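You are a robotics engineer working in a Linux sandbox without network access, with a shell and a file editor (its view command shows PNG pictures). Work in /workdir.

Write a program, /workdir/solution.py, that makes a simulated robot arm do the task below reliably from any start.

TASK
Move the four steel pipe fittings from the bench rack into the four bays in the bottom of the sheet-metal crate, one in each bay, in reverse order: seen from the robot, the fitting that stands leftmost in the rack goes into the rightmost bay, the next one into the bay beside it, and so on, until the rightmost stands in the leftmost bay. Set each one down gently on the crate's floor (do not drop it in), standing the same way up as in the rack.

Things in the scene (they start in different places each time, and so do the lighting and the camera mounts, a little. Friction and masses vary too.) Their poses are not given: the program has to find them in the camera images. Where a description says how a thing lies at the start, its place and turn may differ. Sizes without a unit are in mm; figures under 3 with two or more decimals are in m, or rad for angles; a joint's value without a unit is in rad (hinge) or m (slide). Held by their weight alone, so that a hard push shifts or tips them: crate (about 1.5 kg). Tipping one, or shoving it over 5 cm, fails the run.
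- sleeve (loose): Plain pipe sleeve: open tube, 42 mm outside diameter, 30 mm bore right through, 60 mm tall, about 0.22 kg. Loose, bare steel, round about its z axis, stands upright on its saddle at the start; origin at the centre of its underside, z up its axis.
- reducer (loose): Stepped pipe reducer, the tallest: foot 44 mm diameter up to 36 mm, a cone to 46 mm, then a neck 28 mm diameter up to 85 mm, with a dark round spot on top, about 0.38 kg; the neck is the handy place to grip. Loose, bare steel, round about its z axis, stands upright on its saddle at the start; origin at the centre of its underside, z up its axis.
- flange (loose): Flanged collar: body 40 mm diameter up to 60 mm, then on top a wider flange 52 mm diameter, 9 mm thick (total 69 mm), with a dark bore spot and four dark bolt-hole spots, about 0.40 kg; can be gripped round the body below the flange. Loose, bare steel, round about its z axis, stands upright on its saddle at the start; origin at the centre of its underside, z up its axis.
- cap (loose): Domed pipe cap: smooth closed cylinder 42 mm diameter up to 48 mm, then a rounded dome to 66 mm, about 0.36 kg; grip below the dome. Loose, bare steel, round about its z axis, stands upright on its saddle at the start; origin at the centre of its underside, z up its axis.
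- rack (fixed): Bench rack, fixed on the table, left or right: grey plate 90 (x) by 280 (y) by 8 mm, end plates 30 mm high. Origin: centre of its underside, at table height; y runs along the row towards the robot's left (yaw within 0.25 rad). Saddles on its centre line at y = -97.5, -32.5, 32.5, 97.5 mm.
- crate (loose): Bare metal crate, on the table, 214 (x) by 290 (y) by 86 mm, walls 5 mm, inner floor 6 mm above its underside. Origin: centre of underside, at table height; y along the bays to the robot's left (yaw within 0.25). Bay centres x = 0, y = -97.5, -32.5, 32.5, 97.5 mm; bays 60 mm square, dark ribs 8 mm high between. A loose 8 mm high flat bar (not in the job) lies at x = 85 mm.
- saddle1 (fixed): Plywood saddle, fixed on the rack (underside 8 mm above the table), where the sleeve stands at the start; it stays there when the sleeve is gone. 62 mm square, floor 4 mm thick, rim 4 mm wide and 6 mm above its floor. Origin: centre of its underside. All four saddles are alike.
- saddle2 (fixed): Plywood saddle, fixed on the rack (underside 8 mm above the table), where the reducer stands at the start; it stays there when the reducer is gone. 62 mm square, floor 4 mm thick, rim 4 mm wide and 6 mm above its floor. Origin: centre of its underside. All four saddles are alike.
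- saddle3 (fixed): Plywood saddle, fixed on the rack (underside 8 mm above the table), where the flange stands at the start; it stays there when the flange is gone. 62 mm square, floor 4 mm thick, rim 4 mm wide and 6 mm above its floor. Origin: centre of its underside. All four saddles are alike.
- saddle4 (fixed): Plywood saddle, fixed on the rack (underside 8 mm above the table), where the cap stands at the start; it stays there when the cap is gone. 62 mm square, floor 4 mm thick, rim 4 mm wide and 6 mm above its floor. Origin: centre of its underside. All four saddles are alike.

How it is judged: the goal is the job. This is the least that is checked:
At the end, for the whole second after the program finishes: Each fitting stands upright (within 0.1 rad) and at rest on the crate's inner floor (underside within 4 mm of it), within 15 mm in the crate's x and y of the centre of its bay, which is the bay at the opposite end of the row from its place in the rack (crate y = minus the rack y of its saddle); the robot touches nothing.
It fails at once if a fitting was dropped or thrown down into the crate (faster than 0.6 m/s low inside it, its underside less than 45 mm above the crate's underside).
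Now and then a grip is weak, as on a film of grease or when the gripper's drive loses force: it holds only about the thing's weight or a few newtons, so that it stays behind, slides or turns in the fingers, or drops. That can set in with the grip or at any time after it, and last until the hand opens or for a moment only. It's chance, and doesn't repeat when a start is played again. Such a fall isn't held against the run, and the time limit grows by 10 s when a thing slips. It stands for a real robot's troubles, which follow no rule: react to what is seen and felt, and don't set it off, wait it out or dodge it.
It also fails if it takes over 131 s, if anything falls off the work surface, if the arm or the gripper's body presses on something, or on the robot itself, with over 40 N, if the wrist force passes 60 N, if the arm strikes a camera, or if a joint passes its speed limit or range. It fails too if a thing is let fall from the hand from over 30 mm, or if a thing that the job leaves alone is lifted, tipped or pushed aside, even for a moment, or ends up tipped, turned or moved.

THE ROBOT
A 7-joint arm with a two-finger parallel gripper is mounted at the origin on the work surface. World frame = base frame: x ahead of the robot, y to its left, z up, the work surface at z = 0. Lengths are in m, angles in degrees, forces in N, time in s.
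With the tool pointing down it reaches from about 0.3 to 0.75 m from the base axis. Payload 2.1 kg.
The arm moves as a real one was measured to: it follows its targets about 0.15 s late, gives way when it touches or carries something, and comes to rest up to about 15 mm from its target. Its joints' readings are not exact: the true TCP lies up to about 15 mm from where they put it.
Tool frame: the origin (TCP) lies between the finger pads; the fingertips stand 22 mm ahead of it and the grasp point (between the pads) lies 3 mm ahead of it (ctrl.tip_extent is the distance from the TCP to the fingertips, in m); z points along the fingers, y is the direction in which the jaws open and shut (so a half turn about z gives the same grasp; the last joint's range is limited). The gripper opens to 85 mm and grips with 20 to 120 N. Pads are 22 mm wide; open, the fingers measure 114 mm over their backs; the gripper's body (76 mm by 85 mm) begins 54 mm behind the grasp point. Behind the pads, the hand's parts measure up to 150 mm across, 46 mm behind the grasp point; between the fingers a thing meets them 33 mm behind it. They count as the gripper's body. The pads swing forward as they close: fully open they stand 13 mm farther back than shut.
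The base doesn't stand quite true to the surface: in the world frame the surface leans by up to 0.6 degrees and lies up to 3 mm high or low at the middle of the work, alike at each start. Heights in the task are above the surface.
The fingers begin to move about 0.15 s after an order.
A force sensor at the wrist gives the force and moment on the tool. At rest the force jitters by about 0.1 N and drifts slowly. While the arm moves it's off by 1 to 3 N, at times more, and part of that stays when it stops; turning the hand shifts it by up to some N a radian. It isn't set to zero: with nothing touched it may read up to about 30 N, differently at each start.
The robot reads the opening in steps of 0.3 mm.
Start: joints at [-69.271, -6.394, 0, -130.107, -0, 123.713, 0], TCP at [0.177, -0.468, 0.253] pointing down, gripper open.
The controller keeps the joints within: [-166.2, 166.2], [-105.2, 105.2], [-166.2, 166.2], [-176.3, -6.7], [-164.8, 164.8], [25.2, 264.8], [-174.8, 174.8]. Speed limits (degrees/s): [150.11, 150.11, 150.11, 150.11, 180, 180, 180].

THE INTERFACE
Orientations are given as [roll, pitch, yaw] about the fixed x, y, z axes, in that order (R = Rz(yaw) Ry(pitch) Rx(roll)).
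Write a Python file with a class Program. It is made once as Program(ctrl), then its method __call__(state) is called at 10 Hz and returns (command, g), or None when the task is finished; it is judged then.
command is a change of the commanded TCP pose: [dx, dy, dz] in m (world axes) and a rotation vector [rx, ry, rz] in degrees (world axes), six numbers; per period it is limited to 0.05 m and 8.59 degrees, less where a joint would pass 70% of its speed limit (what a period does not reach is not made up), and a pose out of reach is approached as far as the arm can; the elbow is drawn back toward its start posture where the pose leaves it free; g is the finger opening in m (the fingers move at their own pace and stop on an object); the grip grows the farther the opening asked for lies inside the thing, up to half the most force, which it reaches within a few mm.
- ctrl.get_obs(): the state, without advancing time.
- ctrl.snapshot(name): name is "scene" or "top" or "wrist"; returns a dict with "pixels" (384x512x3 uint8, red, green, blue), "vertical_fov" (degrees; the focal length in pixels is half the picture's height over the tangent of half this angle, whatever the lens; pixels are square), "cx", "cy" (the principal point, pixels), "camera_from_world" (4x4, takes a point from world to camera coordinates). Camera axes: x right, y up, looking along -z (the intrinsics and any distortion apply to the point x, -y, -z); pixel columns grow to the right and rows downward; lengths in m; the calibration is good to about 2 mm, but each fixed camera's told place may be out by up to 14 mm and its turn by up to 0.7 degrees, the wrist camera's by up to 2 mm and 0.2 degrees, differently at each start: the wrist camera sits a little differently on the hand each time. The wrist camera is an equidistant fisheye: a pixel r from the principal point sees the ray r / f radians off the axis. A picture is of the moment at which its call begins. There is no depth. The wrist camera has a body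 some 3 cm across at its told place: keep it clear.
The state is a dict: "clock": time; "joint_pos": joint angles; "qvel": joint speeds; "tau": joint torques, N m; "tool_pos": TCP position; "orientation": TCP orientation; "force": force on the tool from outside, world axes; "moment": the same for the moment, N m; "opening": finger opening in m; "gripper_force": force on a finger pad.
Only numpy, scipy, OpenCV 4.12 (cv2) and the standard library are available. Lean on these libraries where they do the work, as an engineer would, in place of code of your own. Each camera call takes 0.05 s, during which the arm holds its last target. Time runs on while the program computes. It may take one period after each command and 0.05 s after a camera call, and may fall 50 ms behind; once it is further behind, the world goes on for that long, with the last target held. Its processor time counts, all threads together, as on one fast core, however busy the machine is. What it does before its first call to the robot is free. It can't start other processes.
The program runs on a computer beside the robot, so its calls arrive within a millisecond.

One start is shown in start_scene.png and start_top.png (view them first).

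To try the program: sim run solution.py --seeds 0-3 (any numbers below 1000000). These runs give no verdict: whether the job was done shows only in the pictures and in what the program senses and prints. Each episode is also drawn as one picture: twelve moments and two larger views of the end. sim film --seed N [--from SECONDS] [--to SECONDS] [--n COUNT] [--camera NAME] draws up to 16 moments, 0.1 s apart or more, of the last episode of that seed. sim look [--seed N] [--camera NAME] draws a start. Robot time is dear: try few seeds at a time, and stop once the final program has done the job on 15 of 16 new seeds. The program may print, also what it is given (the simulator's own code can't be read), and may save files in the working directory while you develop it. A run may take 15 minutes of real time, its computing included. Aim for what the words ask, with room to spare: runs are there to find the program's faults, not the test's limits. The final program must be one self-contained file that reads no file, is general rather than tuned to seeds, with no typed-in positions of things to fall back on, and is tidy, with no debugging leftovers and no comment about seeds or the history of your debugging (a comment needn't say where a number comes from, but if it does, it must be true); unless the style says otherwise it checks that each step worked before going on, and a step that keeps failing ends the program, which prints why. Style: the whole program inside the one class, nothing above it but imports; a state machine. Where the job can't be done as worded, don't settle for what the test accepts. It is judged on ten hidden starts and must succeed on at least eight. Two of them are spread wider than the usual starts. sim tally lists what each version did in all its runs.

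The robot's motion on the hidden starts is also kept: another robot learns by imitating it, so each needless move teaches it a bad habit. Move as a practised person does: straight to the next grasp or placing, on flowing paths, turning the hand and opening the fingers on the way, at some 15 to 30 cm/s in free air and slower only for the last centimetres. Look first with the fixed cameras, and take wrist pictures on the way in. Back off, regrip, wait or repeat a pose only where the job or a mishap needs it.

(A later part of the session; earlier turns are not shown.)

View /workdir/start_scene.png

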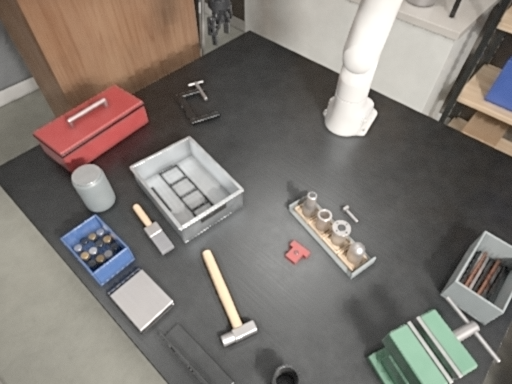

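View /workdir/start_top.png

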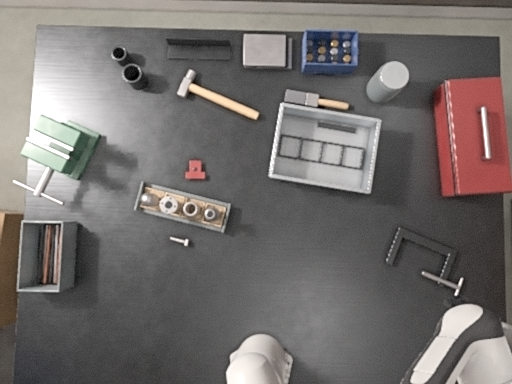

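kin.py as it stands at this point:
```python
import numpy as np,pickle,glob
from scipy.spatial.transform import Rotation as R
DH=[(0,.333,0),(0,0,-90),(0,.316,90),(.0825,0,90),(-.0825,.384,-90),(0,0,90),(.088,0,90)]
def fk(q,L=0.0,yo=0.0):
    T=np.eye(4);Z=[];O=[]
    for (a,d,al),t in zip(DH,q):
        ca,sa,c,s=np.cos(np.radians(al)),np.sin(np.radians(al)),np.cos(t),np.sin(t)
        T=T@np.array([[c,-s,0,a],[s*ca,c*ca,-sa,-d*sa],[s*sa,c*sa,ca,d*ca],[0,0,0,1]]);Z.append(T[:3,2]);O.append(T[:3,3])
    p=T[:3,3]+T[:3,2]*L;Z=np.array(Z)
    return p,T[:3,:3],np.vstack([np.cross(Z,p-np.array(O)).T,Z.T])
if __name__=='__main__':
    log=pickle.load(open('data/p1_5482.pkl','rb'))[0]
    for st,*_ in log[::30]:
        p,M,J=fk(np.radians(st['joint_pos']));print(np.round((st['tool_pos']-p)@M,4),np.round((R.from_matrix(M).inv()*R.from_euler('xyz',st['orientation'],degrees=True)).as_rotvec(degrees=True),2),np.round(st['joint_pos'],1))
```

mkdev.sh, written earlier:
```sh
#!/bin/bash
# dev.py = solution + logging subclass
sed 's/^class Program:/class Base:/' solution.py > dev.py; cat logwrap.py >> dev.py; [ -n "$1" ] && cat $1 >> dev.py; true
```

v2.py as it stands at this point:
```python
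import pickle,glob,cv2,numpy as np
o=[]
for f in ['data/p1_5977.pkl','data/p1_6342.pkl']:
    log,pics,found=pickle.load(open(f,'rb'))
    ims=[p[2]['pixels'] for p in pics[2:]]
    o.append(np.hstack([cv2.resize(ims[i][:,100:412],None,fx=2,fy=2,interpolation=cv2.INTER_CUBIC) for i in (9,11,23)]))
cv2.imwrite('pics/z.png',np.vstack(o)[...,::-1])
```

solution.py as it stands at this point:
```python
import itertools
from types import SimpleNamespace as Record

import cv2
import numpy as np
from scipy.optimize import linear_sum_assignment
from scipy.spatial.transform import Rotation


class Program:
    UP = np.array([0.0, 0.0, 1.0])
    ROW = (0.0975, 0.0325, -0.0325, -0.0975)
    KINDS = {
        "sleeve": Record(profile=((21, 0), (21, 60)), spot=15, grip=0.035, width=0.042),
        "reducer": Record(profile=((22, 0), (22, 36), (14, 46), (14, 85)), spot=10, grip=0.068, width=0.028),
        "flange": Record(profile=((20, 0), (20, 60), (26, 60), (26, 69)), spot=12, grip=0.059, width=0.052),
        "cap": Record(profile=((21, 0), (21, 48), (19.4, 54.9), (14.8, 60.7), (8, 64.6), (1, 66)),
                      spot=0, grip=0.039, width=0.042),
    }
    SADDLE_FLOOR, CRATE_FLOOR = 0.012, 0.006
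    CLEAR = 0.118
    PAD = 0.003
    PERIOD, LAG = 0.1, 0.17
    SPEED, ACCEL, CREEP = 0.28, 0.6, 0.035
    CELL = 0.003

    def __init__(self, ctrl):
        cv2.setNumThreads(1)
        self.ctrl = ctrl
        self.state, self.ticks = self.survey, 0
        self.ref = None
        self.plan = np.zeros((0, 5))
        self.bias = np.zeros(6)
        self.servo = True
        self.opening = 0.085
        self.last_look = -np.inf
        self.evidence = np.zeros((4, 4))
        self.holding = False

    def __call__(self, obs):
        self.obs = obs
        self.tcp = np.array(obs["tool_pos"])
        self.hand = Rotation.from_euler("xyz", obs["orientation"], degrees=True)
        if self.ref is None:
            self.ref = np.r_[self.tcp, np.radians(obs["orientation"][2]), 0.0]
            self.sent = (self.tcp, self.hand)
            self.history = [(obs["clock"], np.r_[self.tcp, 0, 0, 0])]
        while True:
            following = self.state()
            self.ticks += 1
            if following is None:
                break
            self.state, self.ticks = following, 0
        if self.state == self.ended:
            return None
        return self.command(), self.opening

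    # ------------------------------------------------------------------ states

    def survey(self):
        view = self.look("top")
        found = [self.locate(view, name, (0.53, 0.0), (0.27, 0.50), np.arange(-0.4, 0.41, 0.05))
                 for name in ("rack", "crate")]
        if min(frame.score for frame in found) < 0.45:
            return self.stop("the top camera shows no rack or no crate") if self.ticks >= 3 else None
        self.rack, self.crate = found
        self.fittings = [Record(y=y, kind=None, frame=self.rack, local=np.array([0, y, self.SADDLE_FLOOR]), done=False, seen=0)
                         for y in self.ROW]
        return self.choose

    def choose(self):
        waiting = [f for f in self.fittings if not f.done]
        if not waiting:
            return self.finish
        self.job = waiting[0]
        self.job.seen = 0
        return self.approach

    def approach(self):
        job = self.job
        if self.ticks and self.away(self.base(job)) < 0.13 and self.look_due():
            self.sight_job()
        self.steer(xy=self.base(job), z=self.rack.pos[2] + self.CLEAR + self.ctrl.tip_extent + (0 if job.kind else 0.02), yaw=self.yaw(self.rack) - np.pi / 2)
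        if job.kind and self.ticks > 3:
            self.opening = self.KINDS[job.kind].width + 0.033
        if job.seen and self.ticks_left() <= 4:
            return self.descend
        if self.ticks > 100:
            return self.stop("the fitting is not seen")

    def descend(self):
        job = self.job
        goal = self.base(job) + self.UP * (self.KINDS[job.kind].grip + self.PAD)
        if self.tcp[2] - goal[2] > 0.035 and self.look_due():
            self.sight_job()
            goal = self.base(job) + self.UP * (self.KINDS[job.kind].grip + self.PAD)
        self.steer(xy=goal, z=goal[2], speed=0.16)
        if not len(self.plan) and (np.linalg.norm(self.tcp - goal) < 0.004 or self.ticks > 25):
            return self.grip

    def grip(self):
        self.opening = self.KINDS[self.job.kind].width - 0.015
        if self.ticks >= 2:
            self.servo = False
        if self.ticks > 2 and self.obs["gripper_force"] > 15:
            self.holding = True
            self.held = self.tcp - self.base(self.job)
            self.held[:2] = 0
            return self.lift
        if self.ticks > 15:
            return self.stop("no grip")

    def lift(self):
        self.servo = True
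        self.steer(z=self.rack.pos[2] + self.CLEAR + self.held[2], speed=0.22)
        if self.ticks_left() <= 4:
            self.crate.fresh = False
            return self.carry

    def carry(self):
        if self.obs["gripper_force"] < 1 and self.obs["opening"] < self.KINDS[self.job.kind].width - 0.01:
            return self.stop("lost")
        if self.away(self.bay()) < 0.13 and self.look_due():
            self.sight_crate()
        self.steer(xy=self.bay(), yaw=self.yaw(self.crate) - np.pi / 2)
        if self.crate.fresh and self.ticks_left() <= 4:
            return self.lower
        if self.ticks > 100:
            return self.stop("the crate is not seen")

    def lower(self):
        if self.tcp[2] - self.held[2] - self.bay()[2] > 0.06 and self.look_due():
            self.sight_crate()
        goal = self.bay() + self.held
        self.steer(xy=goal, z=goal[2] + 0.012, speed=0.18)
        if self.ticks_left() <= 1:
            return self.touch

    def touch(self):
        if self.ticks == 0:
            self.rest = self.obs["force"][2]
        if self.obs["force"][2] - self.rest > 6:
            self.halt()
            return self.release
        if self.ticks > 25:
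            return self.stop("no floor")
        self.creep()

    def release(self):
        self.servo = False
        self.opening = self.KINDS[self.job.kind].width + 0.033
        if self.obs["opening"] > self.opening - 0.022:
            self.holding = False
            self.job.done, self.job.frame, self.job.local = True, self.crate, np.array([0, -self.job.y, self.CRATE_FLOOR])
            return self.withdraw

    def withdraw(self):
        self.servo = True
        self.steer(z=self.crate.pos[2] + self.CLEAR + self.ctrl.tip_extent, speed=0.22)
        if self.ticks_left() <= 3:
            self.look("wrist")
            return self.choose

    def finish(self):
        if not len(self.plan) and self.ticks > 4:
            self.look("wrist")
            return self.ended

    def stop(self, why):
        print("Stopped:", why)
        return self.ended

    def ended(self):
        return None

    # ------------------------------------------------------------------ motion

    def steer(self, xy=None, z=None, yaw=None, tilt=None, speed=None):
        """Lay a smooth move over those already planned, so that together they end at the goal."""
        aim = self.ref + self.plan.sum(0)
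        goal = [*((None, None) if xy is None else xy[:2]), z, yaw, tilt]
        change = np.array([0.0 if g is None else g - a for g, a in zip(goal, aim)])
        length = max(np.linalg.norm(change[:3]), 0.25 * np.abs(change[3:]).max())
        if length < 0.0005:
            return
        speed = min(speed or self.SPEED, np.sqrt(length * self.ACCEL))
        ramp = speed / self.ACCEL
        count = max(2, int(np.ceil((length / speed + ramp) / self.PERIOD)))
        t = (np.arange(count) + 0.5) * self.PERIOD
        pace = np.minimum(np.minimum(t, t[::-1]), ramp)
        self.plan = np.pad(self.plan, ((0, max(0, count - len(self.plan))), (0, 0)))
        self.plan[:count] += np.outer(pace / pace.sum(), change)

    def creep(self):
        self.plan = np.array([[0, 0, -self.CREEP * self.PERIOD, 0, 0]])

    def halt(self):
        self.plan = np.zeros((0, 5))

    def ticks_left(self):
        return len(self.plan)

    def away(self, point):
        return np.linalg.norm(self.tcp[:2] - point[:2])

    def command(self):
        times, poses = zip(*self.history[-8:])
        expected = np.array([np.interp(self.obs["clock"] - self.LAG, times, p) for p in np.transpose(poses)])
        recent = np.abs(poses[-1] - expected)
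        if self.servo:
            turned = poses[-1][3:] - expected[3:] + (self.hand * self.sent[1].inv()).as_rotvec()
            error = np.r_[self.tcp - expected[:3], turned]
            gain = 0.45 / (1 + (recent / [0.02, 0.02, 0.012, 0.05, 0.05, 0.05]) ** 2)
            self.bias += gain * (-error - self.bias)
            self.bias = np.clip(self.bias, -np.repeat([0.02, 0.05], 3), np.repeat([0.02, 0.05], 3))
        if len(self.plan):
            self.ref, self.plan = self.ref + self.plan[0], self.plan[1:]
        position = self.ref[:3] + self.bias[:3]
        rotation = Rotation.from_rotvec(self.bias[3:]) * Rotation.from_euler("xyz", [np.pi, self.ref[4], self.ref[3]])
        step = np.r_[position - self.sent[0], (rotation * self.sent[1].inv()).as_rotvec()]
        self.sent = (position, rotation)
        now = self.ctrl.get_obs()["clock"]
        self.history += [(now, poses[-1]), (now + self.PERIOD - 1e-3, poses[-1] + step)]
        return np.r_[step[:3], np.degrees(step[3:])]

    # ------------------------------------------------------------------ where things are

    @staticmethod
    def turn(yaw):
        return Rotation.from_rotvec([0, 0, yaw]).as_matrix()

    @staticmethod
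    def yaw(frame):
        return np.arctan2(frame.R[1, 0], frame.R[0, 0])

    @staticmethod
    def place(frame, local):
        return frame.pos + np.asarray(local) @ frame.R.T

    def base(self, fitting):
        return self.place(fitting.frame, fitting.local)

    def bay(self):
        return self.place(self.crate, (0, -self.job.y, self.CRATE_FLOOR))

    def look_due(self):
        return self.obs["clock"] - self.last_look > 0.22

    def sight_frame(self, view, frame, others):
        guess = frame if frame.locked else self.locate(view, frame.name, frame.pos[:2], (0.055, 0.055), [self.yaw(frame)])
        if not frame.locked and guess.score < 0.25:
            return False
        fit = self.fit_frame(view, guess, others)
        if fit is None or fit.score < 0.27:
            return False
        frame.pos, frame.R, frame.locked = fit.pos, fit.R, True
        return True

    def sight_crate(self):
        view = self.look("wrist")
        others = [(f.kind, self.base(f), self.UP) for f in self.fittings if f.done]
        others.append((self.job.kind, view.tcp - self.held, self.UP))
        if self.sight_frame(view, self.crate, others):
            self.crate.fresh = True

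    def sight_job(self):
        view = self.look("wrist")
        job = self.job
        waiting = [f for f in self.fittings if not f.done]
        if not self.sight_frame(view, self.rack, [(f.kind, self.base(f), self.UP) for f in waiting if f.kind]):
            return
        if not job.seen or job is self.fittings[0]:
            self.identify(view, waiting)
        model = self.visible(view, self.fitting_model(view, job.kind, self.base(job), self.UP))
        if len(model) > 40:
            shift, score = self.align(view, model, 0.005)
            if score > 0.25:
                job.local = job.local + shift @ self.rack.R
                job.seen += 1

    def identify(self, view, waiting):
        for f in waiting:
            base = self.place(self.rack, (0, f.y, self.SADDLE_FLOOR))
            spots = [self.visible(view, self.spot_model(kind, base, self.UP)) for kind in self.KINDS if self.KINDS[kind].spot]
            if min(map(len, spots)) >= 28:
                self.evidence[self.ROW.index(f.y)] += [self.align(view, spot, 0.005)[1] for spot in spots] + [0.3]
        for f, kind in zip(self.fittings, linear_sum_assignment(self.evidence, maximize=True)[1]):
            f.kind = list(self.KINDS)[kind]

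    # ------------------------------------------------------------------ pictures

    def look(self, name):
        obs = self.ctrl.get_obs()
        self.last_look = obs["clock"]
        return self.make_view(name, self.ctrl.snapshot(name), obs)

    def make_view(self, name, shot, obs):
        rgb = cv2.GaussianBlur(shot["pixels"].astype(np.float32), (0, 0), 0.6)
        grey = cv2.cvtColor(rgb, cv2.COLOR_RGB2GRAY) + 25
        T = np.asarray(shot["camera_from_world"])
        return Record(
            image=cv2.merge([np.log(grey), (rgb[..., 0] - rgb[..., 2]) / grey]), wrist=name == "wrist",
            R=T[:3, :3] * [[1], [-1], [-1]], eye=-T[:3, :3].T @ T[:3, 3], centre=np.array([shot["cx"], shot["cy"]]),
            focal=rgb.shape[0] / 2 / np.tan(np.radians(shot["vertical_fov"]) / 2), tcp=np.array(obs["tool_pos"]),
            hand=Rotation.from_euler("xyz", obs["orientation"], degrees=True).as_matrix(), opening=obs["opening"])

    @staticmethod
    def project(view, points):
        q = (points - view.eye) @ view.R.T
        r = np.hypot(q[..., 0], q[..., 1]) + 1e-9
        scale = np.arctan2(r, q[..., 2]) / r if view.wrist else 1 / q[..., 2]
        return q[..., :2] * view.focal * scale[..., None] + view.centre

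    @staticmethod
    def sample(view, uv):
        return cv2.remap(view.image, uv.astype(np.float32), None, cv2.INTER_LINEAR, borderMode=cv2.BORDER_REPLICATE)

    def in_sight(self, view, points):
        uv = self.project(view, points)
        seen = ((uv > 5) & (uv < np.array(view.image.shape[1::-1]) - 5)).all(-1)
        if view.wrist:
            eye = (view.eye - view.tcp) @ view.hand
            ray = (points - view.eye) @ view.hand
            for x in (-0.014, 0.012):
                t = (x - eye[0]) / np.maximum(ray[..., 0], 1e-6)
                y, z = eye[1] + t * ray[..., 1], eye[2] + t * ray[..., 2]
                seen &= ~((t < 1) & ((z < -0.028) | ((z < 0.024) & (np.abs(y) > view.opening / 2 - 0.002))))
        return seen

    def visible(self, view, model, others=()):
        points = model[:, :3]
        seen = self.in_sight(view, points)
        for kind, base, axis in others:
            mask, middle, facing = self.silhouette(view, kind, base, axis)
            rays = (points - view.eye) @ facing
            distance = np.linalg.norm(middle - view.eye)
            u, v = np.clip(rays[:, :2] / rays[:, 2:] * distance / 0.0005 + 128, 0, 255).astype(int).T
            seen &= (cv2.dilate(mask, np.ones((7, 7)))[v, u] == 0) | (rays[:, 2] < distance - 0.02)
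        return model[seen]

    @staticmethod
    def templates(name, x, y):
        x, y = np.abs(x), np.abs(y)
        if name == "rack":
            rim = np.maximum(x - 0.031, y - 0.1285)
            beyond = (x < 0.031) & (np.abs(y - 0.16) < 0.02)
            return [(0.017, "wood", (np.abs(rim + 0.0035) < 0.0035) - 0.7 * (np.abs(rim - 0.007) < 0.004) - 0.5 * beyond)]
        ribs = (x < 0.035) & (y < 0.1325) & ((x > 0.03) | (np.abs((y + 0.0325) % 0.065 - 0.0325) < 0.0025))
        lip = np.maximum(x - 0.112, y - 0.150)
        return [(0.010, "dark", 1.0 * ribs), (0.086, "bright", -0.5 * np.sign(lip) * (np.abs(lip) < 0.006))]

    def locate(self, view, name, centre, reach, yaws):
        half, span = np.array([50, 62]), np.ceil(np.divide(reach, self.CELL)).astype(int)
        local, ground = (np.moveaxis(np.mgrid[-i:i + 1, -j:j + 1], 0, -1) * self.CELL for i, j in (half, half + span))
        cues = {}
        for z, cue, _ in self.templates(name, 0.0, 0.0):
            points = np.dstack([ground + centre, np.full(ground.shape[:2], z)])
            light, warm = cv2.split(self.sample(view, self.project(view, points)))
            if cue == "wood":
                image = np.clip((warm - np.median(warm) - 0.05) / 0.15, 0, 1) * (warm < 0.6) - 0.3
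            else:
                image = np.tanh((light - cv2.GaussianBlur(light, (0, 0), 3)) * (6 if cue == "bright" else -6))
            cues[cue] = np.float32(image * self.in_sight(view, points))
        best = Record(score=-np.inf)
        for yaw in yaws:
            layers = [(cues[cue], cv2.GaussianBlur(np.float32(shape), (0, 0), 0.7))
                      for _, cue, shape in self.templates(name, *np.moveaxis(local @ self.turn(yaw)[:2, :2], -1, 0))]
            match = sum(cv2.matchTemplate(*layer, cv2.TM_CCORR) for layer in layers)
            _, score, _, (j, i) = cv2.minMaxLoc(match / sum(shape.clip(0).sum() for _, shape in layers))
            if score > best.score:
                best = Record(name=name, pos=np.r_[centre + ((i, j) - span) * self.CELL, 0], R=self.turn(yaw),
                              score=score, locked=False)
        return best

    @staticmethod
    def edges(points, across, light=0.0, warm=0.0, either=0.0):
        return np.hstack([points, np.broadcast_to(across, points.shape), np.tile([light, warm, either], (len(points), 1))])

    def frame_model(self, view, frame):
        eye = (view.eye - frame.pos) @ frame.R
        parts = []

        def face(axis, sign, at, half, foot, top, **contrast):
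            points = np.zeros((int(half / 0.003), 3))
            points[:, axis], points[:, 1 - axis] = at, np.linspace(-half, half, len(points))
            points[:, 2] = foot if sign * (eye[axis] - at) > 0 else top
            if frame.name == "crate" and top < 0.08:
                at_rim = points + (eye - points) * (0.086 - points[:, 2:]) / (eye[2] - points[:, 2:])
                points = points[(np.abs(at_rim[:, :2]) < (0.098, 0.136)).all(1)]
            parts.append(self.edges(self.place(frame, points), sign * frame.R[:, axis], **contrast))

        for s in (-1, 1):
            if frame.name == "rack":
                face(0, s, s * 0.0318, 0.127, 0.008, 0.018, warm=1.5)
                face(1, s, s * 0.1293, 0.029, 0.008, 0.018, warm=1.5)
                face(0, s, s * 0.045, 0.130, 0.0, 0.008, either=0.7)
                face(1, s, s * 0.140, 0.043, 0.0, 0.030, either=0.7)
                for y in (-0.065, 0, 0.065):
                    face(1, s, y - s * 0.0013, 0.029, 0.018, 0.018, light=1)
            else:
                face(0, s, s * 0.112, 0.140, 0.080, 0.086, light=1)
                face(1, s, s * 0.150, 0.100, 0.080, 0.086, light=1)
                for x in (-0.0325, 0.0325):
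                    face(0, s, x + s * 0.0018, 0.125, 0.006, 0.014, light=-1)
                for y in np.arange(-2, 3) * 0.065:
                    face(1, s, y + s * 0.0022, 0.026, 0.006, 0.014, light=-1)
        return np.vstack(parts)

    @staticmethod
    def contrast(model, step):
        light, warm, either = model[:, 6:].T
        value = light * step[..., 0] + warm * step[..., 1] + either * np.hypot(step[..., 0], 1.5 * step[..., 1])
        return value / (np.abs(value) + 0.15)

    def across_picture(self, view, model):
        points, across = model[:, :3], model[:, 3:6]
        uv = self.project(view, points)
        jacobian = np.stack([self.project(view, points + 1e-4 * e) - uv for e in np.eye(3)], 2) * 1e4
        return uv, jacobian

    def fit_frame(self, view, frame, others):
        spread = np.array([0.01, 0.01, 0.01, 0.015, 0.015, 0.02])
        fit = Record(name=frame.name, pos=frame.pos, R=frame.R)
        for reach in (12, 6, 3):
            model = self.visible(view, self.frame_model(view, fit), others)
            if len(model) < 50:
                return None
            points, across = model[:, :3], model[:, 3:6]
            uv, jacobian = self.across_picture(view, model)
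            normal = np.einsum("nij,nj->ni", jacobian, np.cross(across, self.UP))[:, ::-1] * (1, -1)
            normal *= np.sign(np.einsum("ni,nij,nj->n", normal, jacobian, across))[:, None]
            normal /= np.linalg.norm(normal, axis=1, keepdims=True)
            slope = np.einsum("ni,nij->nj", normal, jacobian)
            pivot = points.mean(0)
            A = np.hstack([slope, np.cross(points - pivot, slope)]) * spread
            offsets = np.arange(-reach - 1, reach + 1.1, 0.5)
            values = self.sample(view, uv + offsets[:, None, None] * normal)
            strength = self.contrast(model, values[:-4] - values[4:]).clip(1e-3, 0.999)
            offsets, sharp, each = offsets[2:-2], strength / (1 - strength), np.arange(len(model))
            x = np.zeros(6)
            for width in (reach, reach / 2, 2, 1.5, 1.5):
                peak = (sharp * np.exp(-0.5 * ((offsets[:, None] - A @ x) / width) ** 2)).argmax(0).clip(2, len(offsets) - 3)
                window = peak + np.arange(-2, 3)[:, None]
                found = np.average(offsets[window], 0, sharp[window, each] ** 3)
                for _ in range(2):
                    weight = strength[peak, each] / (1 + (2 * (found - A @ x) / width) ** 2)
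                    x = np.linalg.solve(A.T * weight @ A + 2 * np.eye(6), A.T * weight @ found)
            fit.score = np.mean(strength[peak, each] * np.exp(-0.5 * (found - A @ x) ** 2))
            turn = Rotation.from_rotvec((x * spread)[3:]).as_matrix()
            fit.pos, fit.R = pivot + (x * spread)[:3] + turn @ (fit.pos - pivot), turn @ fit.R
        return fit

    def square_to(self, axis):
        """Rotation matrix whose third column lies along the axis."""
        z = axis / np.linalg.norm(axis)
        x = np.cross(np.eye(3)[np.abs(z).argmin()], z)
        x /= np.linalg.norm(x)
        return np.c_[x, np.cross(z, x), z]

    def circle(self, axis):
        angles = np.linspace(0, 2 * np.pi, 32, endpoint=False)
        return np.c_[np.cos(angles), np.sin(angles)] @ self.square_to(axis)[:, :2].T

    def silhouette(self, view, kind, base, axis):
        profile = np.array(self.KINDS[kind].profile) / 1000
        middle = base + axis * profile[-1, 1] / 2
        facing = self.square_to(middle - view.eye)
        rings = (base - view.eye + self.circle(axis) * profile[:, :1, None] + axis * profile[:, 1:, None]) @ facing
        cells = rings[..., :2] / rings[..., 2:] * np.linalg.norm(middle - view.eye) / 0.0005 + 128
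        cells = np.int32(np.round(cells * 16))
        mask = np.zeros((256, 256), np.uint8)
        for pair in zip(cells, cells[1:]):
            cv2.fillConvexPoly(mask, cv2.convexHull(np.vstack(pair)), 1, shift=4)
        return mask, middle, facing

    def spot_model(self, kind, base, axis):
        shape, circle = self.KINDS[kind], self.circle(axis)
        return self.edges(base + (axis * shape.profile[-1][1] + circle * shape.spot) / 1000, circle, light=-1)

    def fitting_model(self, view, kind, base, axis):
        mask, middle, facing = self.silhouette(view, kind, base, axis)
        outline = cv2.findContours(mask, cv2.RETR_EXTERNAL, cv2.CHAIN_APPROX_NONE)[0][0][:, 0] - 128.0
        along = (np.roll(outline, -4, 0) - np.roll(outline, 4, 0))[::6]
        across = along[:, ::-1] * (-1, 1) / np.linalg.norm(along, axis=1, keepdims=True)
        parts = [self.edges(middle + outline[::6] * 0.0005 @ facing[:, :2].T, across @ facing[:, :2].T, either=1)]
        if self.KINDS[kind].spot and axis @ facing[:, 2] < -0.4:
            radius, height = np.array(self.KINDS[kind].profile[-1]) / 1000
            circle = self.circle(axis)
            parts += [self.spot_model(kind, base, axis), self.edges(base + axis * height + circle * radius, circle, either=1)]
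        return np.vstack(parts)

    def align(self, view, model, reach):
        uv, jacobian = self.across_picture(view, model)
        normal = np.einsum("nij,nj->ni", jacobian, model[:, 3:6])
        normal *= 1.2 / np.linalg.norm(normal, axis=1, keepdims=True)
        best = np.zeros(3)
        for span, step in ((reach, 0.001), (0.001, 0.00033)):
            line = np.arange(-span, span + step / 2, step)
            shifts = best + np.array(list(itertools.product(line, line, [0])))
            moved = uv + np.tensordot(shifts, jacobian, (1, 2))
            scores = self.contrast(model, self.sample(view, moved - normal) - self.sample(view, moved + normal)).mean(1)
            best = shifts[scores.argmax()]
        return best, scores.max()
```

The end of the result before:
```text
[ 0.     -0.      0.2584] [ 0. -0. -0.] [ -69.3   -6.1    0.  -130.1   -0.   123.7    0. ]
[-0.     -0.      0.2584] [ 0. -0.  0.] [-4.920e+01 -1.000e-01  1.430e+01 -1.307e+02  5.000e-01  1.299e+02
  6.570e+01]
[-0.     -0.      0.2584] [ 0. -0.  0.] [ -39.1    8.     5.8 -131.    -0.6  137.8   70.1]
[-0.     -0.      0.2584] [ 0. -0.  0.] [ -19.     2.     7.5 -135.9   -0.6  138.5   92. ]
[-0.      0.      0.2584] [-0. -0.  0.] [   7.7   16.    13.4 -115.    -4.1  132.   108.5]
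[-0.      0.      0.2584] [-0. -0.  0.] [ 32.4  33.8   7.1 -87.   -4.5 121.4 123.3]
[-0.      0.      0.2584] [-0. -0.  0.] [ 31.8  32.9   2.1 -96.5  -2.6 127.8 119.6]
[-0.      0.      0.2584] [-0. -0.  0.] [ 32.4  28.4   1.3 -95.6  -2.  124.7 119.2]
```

```bash
cd /workdir; cat > ident.py <<'E'
from kin import *
from scipy.optimize import least_squares
np.set_printoptions(precision=3,suppress=True,linewidth=200)
L=.2584
def load():
    out=[]
    for f in sorted(glob.glob('data/p1_*.pkl')):
        log=pickle.load(open(f,'rb'))[0]
        out.append((np.array([l[0]['clock'] for l in log]),np.radians([l[0]['joint_pos'] for l in log]),np.array([l[1] for l in log]),R.from_quat([l[2] for l in log])))
    return out
def ik(q0,P,Rs,k):
    q=q0.copy();Q=[]
    for p,r in zip(P,Rs):
        _,_,J=fk(q,L);q=q+(np.eye(7)-np.linalg.pinv(J)@J)@(q0-q)*k
        for _ in range(3):
            a,M,J=fk(q,L);q=q+np.linalg.pinv(J)@np.r_[p-a,(r*R.from_matrix(M).inv()).as_rotvec()]
        Q.append(q)
    return np.array(Q)
if __name__=='__main__':
    D=load()
    t,q,P,Rs=D[0]
    for k in (0,.01,.02,.05,.1,.2):
        Q=ik(q[0],P,Rs,k);print(k,np.degrees(np.std(Q[:-2]-q[2:],0)))
    print(np.degrees(q[::6]))
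E
python3 ident.py
```

```text
0 [10.009  3.305 12.024  1.692 10.92   2.719  5.521]
0.01 [7.255 2.176 8.159 1.676 6.87  2.19  3.454]
0.02 [6.469 1.913 6.996 1.671 5.397 2.087 2.752]
0.05 [6.084 1.655 6.267 1.655 3.999 1.979 2.073]
0.1 [6.244 1.503 6.309 1.64  3.45  1.915 1.724]
0.2 [6.465 1.395 6.499 1.629 3.194 1.878 1.516]
[[ -69.271   -6.075    0.    -130.066   -0.     123.722    0.   ]
 [ -69.267   -6.075    0.273 -130.069    0.     123.722    0.035]
 [ -66.592   -6.075    3.697 -131.382   -0.     123.848   10.503]
 [ -61.709   -6.075    8.671 -133.354    0.468  126.015   29.214]
 [ -54.368   -3.796   13.606 -133.523    0.544  129.228   52.662]
 [ -49.233   -0.131   14.336 -130.653    0.54   129.917   65.747]
 [ -46.167    1.133   12.904 -129.532    0.246  129.954   69.559]
 [ -43.808    1.137   10.528 -129.52     0.247  129.953   69.585]
 [ -41.895    2.513    8.618 -129.587    0.135  131.14    69.673]
 [ -40.269    7.954    6.964 -130.987   -0.551  137.695   70.13 ]
 [ -39.05     7.955    5.759 -130.987   -0.551  137.789   70.13 ]
 [ -36.174    7.925    5.192 -131.411   -0.551  137.878   72.271]
 [ -26.678    4.694    9.872 -135.736   -0.551  138.804   86.303]
 [ -22.416    4.566   10.919 -135.943   -0.551  138.903   91.973]
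 [ -20.575    4.566    9.077 -135.943   -0.551  138.922   91.973]
 [ -18.974    2.021    7.526 -135.942   -0.551  138.522   91.973]
 [ -17.679   -0.638    6.249 -135.94    -0.551  136.18    91.973]
 [ -16.627   -0.638    5.215 -135.94    -0.551  136.179   91.973]
 [ -12.051   -0.58     6.088 -135.835   -0.551  136.178   94.588]
 [  -3.349    4.72    11.233 -129.702   -0.724  135.857  101.529]
 [   7.746   15.998   13.443 -115.007   -4.147  131.952  108.454]
 [  11.519   19.954   12.102 -109.412   -4.607  129.889  108.88 ]
 [  13.806   19.955    9.697 -109.247   -4.607  129.845  108.88 ]
 [  16.653   20.276    8.3   -108.447   -4.488  129.612  109.657]
 [  27.71    27.989    8.3    -96.316   -4.488  125.364  119.939]
 [  32.374   33.845    7.137  -86.987   -4.488  121.413  123.267]
 [  33.566   33.848    5.702  -86.851   -4.435  121.314  123.267]
 [  33.805   33.843    3.313  -87.986   -3.802  121.274  122.873]
 [  31.729   31.362    2.242  -93.593   -2.922  123.384  119.826]
 [  31.729   31.311    2.24   -93.703   -2.712  123.491  119.689]
 [  31.763   32.929    2.065  -96.473   -2.563  127.772  119.595]
 [  31.977   37.053    1.761  -96.749   -2.537  132.465  119.595]
 [  32.139   37.053    1.579  -96.749   -2.393  132.481  119.531]
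 [  32.226   34.255    1.493  -96.279   -2.263  131.464  119.421]
 [  32.325   28.405    1.435  -95.566   -2.042  124.74   119.259]
 [  32.402   28.405    1.345  -95.566   -2.001  124.716  119.23 ]]
```

```bash
cd /workdir; cat > ident2.py <<'E'
from ident import *
def runs():
    out=load()
    for f in sorted(glob.glob('data/run_*.pkl'))[:2]:
        Lg=pickle.load(open(f,'rb'))[0][:-1]
        P=np.array([l['ref'][:3]+l['bias'][:3] for l in Lg]);Rs=R.from_rotvec([l['bias'][3:] for l in Lg])*R.from_euler('xyz',[[np.pi,l['ref'][4],l['ref'][3]] for l in Lg])
        out.append((np.array([l['obs']['clock'] for l in Lg]),np.radians([l['obs']['joint_pos'] for l in Lg]),P,Rs))
    return out
data=[]
for t,q,P,Rs in runs():
    Q=[]
    for i,(p,r) in enumerate(zip(P,Rs)):
        x=q[min(i+2,len(q)-1)].copy()
        for _ in range(3):
            a,M,J=fk(x,L);J=J.copy();J[:,2]=0;x=x+np.linalg.pinv(J)@np.r_[p-a,(r*R.from_matrix(M).inv()).as_rotvec()]
        Q.append(x)
    data.append((t,q,np.array(Q)))
pickle.dump(data,open('data/jq.pkl','wb'))
def simj(t,qt,q0,d,tau,h,w):
    te=t[1:];kt=np.c_[te-.1+1e-6,te-1e-6].ravel();pp=np.r_[q0,qt];kp=np.c_[pp[:-2],pp[1:-1]].ravel()
    T=np.arange(0,t[-1],.01);u=np.interp(T-d,kt,kp);x=q0;v=0;o=[]
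    for a in u:
        v+=.01*w*((a-x)/tau-v);f=.01*w*h/tau;v=0 if abs(v)<f else v-f*(1 if v>0 else -1);x+=.01*v;o.append(x)
    return np.interp(t,T,o)
for j in (0,1,3,4,5,6):
    r=least_squares(lambda p:np.concatenate([np.degrees(simj(t,Q[:,j],q[0,j],*p[:2],np.radians(p[2]),p[3])-q[:,j])-p[4] for t,q,Q in data[:3]]),[.05,.12,.3,20,0],diff_step=1e-2,x_scale=[.05,.1,.3,20,.3],bounds=([0,.01,0,1,-2],[.2,.5,3,90,2]))
    p=r.x
    print(j+1,r.x,r.fun.std(),[round(np.degrees(simj(t,Q[:,j],q[0,j],*p[:2],np.radians(p[2]),p[3])-q[:,j]).std(),3) for t,q,Q in data[3:]])
E
python3 ident2.py
```

```text
1 [ 0.087  0.068  0.114  7.821 -0.116] 0.15853034174398536 [np.float64(0.303), np.float64(0.274)]
2 [ 0.119  0.091  0.649  9.691 -0.344] 0.5265560812505543 [np.float64(0.584), np.float64(0.468)]
4 [ 0.021  0.208  1.177 22.176 -0.269] 0.4732226381740098 [np.float64(0.507), np.float64(0.558)]
5 [ 0.     0.243  0.91  89.999  0.18 ] 0.3050413866333153 [np.float64(0.7), np.float64(0.629)]
6 [ 0.09   0.097  1.563 15.209 -0.095] 0.5615787011262928 [np.float64(0.886), np.float64(0.777)]
7 [ 0.058  0.104  1.463 19.097  0.022] 0.2699768247484713 [np.float64(0.485), np.float64(0.601)]
```

```bash
cd /workdir; cat > ov.py <<'E'
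import pickle,sys,cv2,numpy as np
from solution import *
p=Program(None)
L,P,N=pickle.load(open(sys.argv[1],'rb'));a,b=map(float,sys.argv[2:4]);step=int(sys.argv[4]) if len(sys.argv)>4 else 1
ims=[]
for r in [r for r in P if a<=r['obs']['clock']<=b][::step][:12]:
    v=p.make_view(r['name'],r['shot'],r['obs']);im=cv2.resize(r['shot']['pixels'],None,fx=2,fy=2,interpolation=cv2.INTER_CUBIC)
    def draw(pts,col):
        for u in p.project(v,pts): cv2.circle(im,tuple(np.round((u*2+.5)*8).astype(int)),7,col,-1,cv2.LINE_AA,3)
    if 'frame' in r: draw(p.visible(v,p.frame_model(v,Record(**r['frame'])))[:,:3],(255,0,0))
    for m in r['models']:draw(m,(0,255,0))
    im=np.ascontiguousarray(im[:,190:850]) if len(sys.argv)<6 else cv2.resize(im,(660,495))
    cv2.putText(im,'%.2f %s %s'%(r['obs']['clock'],r['state'],r['kind']),(5,25),0,.8,(255,255,0),2);ims.append(im)
while len(ims)%3:ims.append(ims[0]*0)
cv2.imwrite('pics/z.png',np.vstack([np.hstack(ims[i:i+3]) for i in range(0,len(ims),3)])[...,::-1])
E
python3 ov.py data/run_215980_8378.pkl 3 7.5
```

View /workdir/pics/z.png

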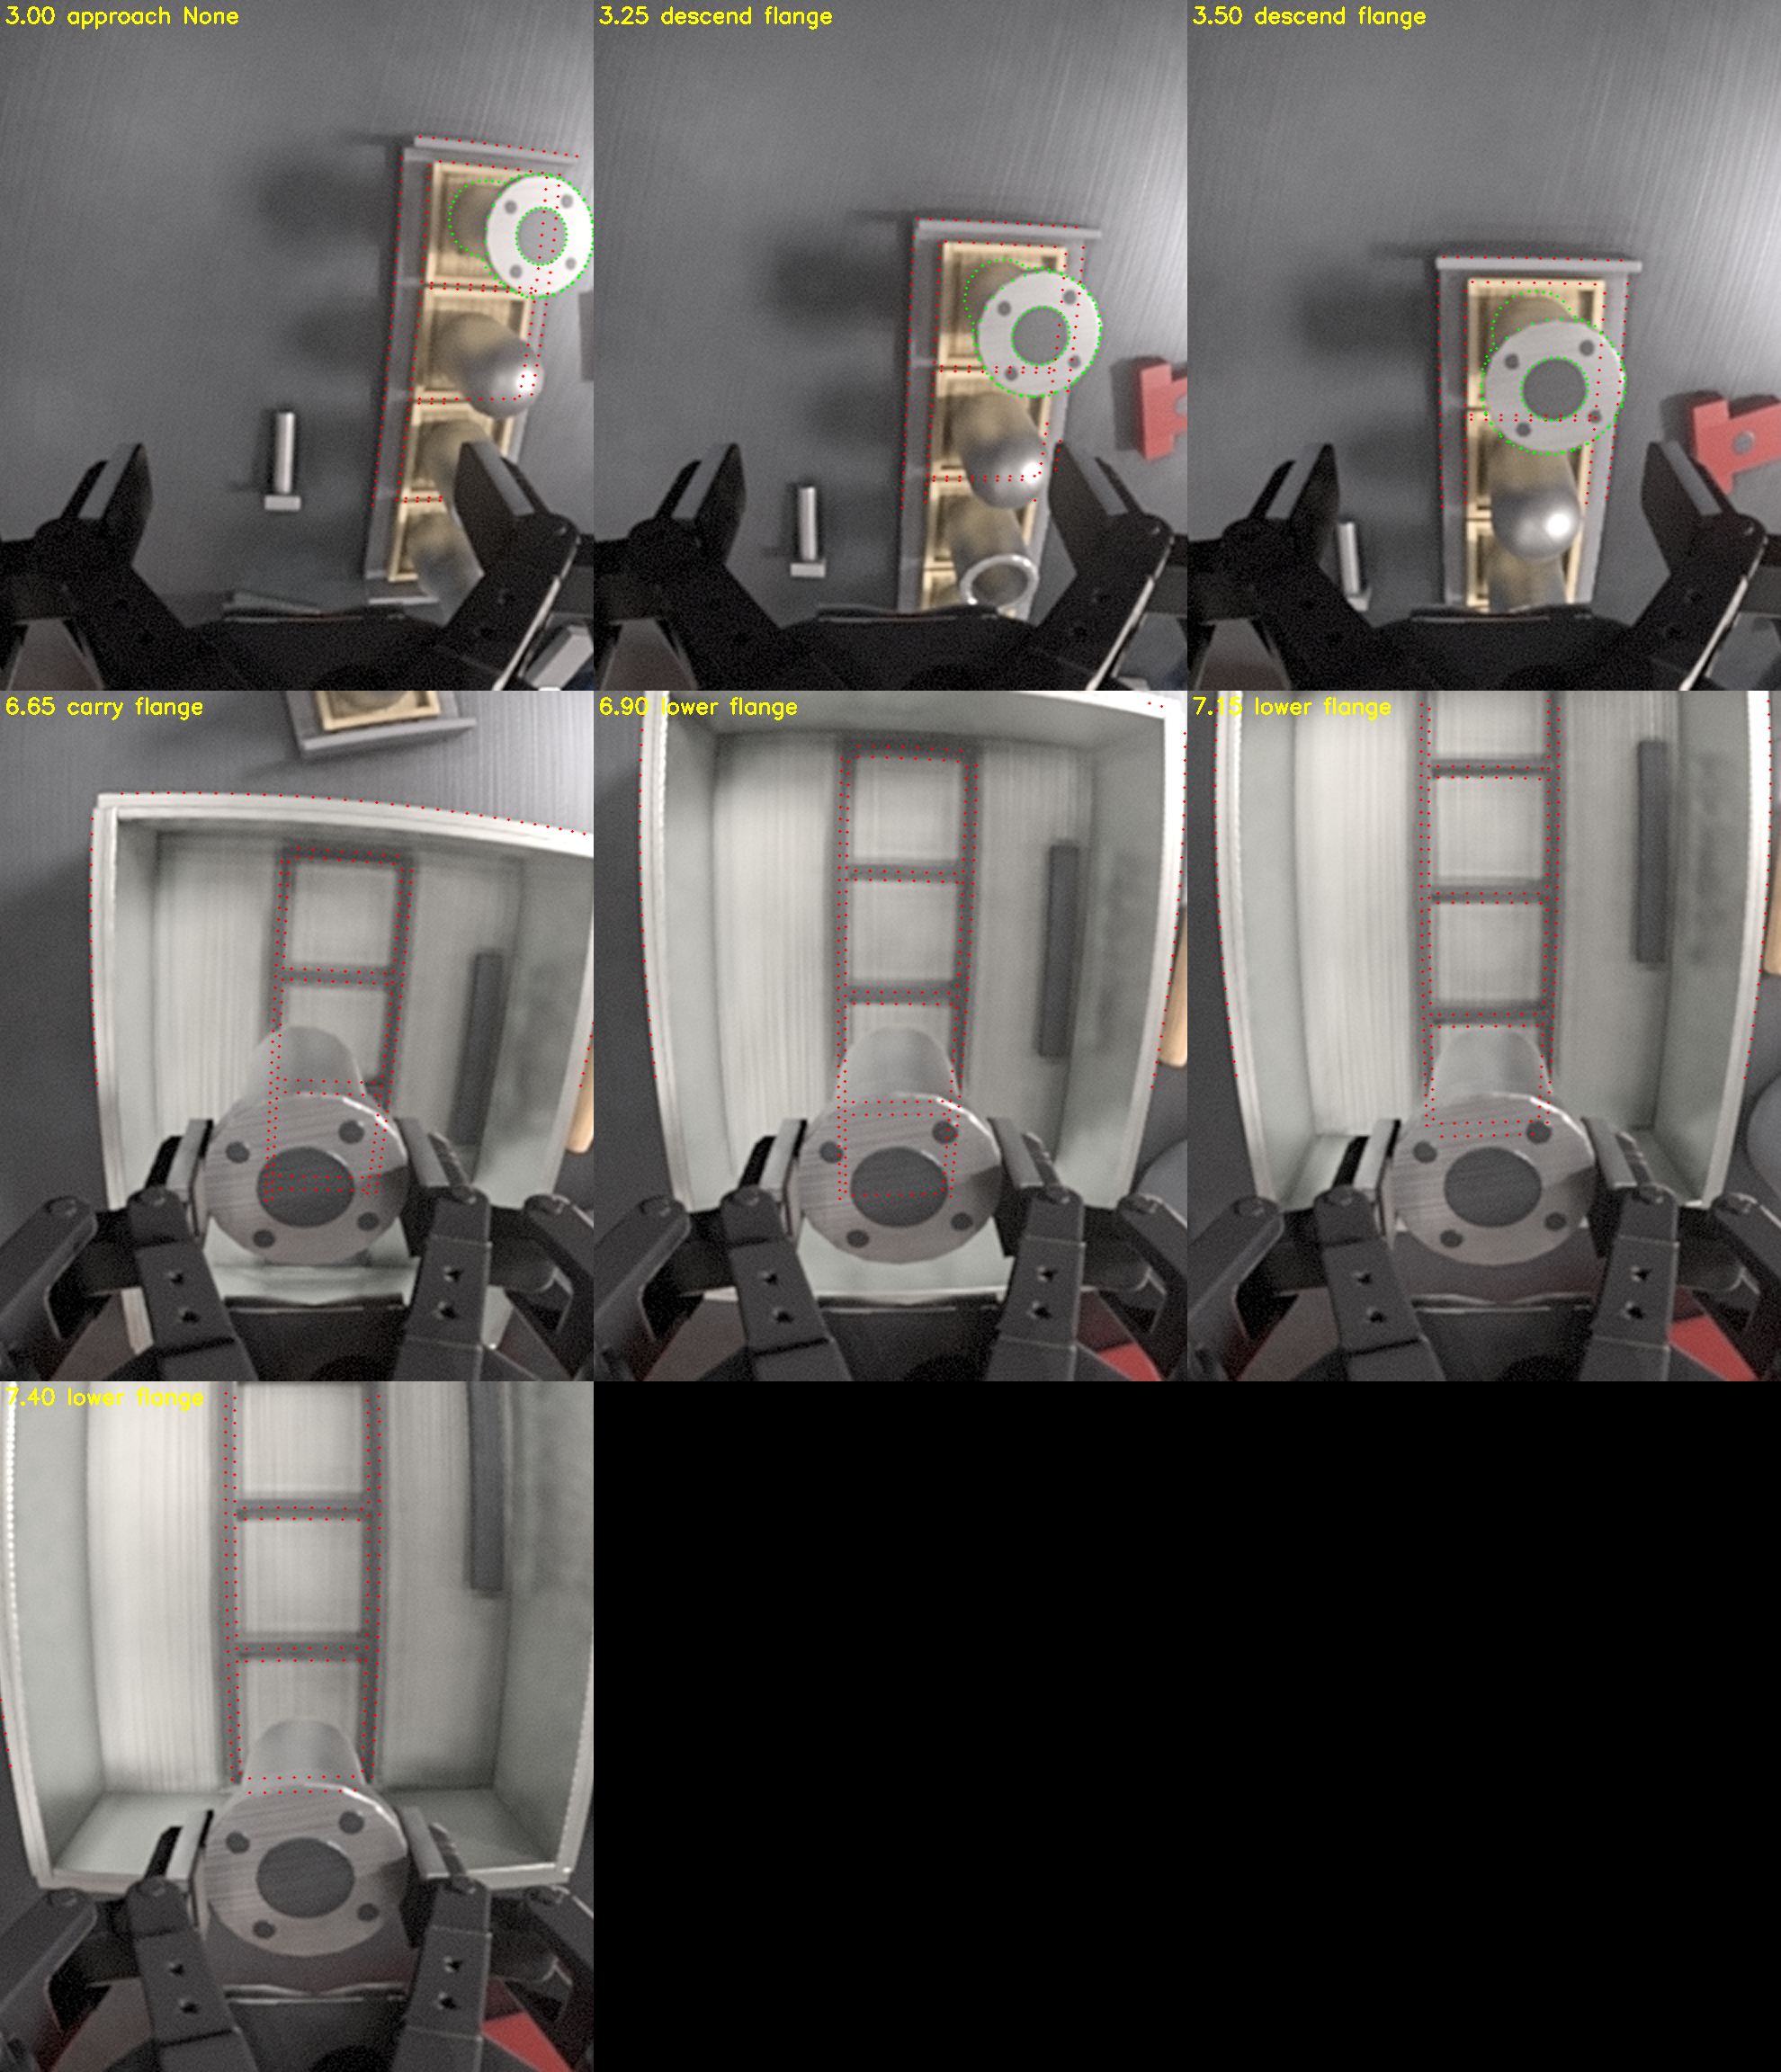

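```bash
cd /workdir; python3 - <<'E'
s=open('solution.py').read()
a=s.index("    def command(self):");b=s.index("    # ------------------------------------------------------------------ where things are")
s=s[:a]+'''    def command(self):
        times, targets = zip(*self.history[-8:])
        expected = np.array([np.interp(self.obs["clock"] - self.LAG, times, p) for p in np.transpose(targets)])
        if self.servo:
            gain = 0.3 / (1 + ((targets[-1] - expected) / [0.02, 0.02, 0.012]) ** 2)
            self.bias = np.clip(self.bias + gain * (expected - self.tcp - self.bias), -0.02, 0.02)
        if len(self.plan):
            self.ref, self.plan = self.ref + self.plan[0], self.plan[1:]
        target = self.ref[:3] + self.bias
        rotation = Rotation.from_euler("xyz", [np.pi, self.ref[4], self.ref[3]])
        turn, self.sent = (rotation * self.sent.inv()).as_rotvec(degrees=True), rotation
        now = self.ctrl.get_obs()["clock"]
        self.history += [(now, targets[-1]), (now + self.PERIOD - 1e-3, target)]
        return np.r_[target - targets[-1], turn]

'''+s[b:]
s=s.replace("self.bias = np.zeros(6)","self.bias = np.zeros(3)").replace("self.sent = (self.tcp, self.hand)","self.sent = self.hand").replace("np.r_[self.tcp, 0, 0, 0])]","self.tcp)]")
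s=s.replace("""        spread = np.array([0.01, 0.01, 0.01, 0.015, 0.015, 0.02])
""","""        spread = np.array([0.004, 0.004, 0.003 if frame.locked else 0.01, 0.015, 0.015, 0.03])
""")
s=s.replace("""            x = np.zeros(6)
            for width""","""            tilt = np.cross(fit.R[:, 2], self.UP)[:2]
            prior = np.r_[self.place(frame, (pivot - fit.pos) @ fit.R) - pivot, tilt, self.yaw(frame) - self.yaw(fit)] / spread
            trust = len(model) / 40
            x = np.zeros(6)
            for width""")
s=s.replace("A + 2 * np.eye(6), A.T * weight @ found)","A + trust * np.eye(6), A.T * weight @ found + trust * prior)")
s=s.replace("""                face(1, s, s * 0.150, 0.100, 0.080, 0.086, light=1)
""","""                face(1, s, s * 0.150, 0.100, 0.080, 0.086, light=1)
                face(1, -s, s * 0.140, 0.095, 0.086, 0.086, light=0.7)
""")
open('solution.py','w').write(s)
E
cat > ex1.py <<'E'

class Program(Program):
    def carry(s):
        if s.obs["opening"] < s.KINDS[s.job.kind].width - 0.01:
            s.halt(); s.note('LOST'); print('lost', s.job.kind, s.obs['clock'], s.tcp); s.look('wrist'); return s.lost
        if s.away(s.bay()) > 0.13 and s.obs['clock']-s.last_look>.4: s.look('wrist')
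        return super().carry()
    def lost(s):
        s.opening=.085
        if s.ticks==0: s.steer(z=.2); s.near=s.away(s.base(s.job))<.03
        if s.ticks==12:
            for n in('wrist','top','scene'): s.look(n)
            if s.near: s.job.seen=0; return s.approach
            s.steer(xy=(.25,-.4),z=.25)
        if s.ticks>14 and not len(s.plan):
            for n in('top','scene'): s.look(n)
            return s.ended
    def survey(s):
        s.look('scene'); return super().survey()
E
cat > summ.py <<'E'
import pickle,sys,numpy as np
np.set_printoptions(precision=1,suppress=True,linewidth=220,floatmode='fixed')
for f in sys.argv[1:]:
    L,P,N=pickle.load(open(f,'rb'));print(f,'%.1f s'%L[-1]['obs']['clock'])
    weak=[]
    for i in range(1,len(L)):
        a,b=L[i-1],L[i];o=b['obs']
        if a['state']!=b['state'] and b['state'] in('lift','release'):
            o0=L[i-2]['obs']
            print('  %5.1f %-8s'%(o['clock'],b['state']),'err',(o0['tool_pos']-L[i-2]['ref'][:3])*1e3,'r',np.array([(o['orientation'][0])%360-180,o['orientation'][1]]),'dz',round(1e3*(o['tool_pos'][2]-b.get('zexp',np.nan)),1),'open %.1f'%(o['opening']*1e3))
        if a['state'] in('lift','carry','lower','touch') and b['state']!='release' and o['gripper_force']<50:weak.append((round(o['clock'],1),a['state'],int(o['gripper_force']),round(o['opening']*1e3)))
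    if weak:print('  WEAK',weak)
E
sed -i 's/cmd=r))/cmd=r, zexp=(s.bay()+s.held)[2] if getattr(s,"held",None) is not None and np.shape(s.held)==(3,) else np.nan))/' logwrap.py
cat > go.sh <<'E'
#!/bin/bash
sim run dev.py --seeds $1 | tee /tmp/out.txt | grep -v "drawn\|printed"; python3 summ.py $(grep -o '/workdir/data/run_[0-9_]*.pkl' /tmp/out.txt); grep drawn /tmp/out.txt | tail -1
E
chmod +x go.sh; ./mkdev.sh ex1.py; ./go.sh 2-5
```

```text
seed 2: ran (36.12 s, 0.07 s of it while the program computed)
  peaks (forces smoothed over 0.04 s; joint_speed as a share of its limit): {'wrist_N': 9.36, 'joint_speed': 0.29}
    log /workdir/data/run_216540_9214.pkl
seed 3: ran (36.21 s, 0.06 s of it while the program computed)
  peaks (forces smoothed over 0.04 s; joint_speed as a share of its limit): {'wrist_N': 11.06, 'joint_speed': 0.33}
    log /workdir/data/run_216437_6554.pkl
seed 4: ran (34.9 s)
  peaks (forces smoothed over 0.04 s; joint_speed as a share of its limit): {'wrist_N': 8.54, 'joint_speed': 0.3}
    log /workdir/data/run_216440_9780.pkl
seed 5: ran (37.51 s, 0.06 s of it while the program computed)
  peaks (forces smoothed over 0.04 s; joint_speed as a share of its limit): {'wrist_N': 10.57, 'joint_speed': 0.32}
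    Stopped: the crate is not seen
    log /workdir/data/run_216463_3023.pkl
4 run
/workdir/data/run_216540_9214.pkl 34.8 s
    3.5 lift     err [ 2.5 -2.8 -1.4] r [-0.6  0.0] dz 9.5 open 26.8
    6.9 release  err [ 1.5 -0.7 10.0] r [-1.4 -0.4] dz 3.6 open 26.8
   10.9 lift     err [ 2.5 -0.3 -0.1] r [-0.8 -1.2] dz 8.5 open 40.3
   14.8 release  err [ 1.5 -1.1 12.1] r [-1.3 -0.4] dz 2.1 open 40.3
   19.3 lift     err [ 2.9 -0.1 -0.2] r [-0.8 -1.0] dz 7.8 open 40.3
   23.8 release  err [ 1.6 -1.5 11.8] r [-1.2 -0.6] dz 1.5 open 40.3
   28.4 lift     err [ 2.6 -0.1 -0.6] r [-0.7 -0.9] dz 7.6 open 51.2
   33.4 release  err [ 1.6 -2.0 11.9] r [-0.9 -1.1] dz 1.5 open 49.8
/workdir/data/run_216437_6554.pkl 34.9 s
    5.7 lift     err [ 1.0 -0.0 -0.3] r [-0.9 -1.2] dz 11.7 open 51.2
   10.4 release  err [ 1.4  1.0 11.9] r [-1.5 -0.7] dz 3.5 open 49.8
   14.8 lift     err [ 4.6  0.5 -0.7] r [-0.7 -0.2] dz 9.2 open 26.8
   18.9 release  err [ 2.2  0.5 12.3] r [-1.5 -0.9] dz 2.2 open 26.8
   22.8 lift     err [ 3.3  0.4 -0.6] r [-0.9  0.1] dz 8.5 open 40.3
   26.5 release  err [ 1.2  0.7 12.7] r [-1.1 -1.1] dz 1.2 open 40.3
   30.2 lift     err [2.7 0.0 1.7] r [-0.8  0.2] dz 8.3 open 40.3
   33.4 release  err [ 1.0  0.3 11.4] r [-1.0 -1.4] dz 2.1 open 40.3
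/workdir/data/run_216440_9780.pkl 33.5 s
    4.0 lift     err [ 3.3 -2.1 -2.1] r [-0.7 -0.3] dz 8.2 open 40.7
    7.1 release  err [ 1.4 -0.6 10.3] r [-1.3 -0.5] dz 3.2 open 40.7
   10.9 lift     err [0.3 0.3 0.5] r [-0.7 -1.5] dz 9.4 open 26.8
   14.7 release  err [ 1.1 -1.3 11.8] r [-1.3 -0.4] dz 3.2 open 26.8
   18.6 lift     err [1.1 0.5 0.6] r [-0.7 -1.2] dz 8.3 open 51.2
   22.8 release  err [ 1.7 -1.4 12.7] r [-1.2 -0.8] dz 1.9 open 49.8
   27.3 lift     err [ 3.8 -0.5 -0.4] r [-0.7 -1.0] dz 7.4 open 40.3
   32.1 release  err [ 2.2 -1.9 11.7] r [-0.9 -1.2] dz 1.9 open 40.3
/workdir/data/run_216463_3023.pkl 36.2 s
    6.0 lift     err [ 1.0  0.1 -0.3] r [-0.8 -1.2] dz 10.2 open 41.0
   11.0 release  err [-0.1  0.3 11.8] r [-1.1 -0.7] dz 3.1 open 41.0
   15.3 lift     err [ 3.0 -0.4  0.3] r [-0.6 -0.2] dz 10.0 open 26.8
   19.5 release  err [ 1.6 -0.1 10.4] r [-1.7 -1.1] dz 3.3 open 26.8
   23.2 lift     err [ 2.8 -0.1 -0.6] r [-0.8  0.1] dz 8.8 open 40.3
seed 5 drawn, picture: /workdir/pics/film_25_5.png
```

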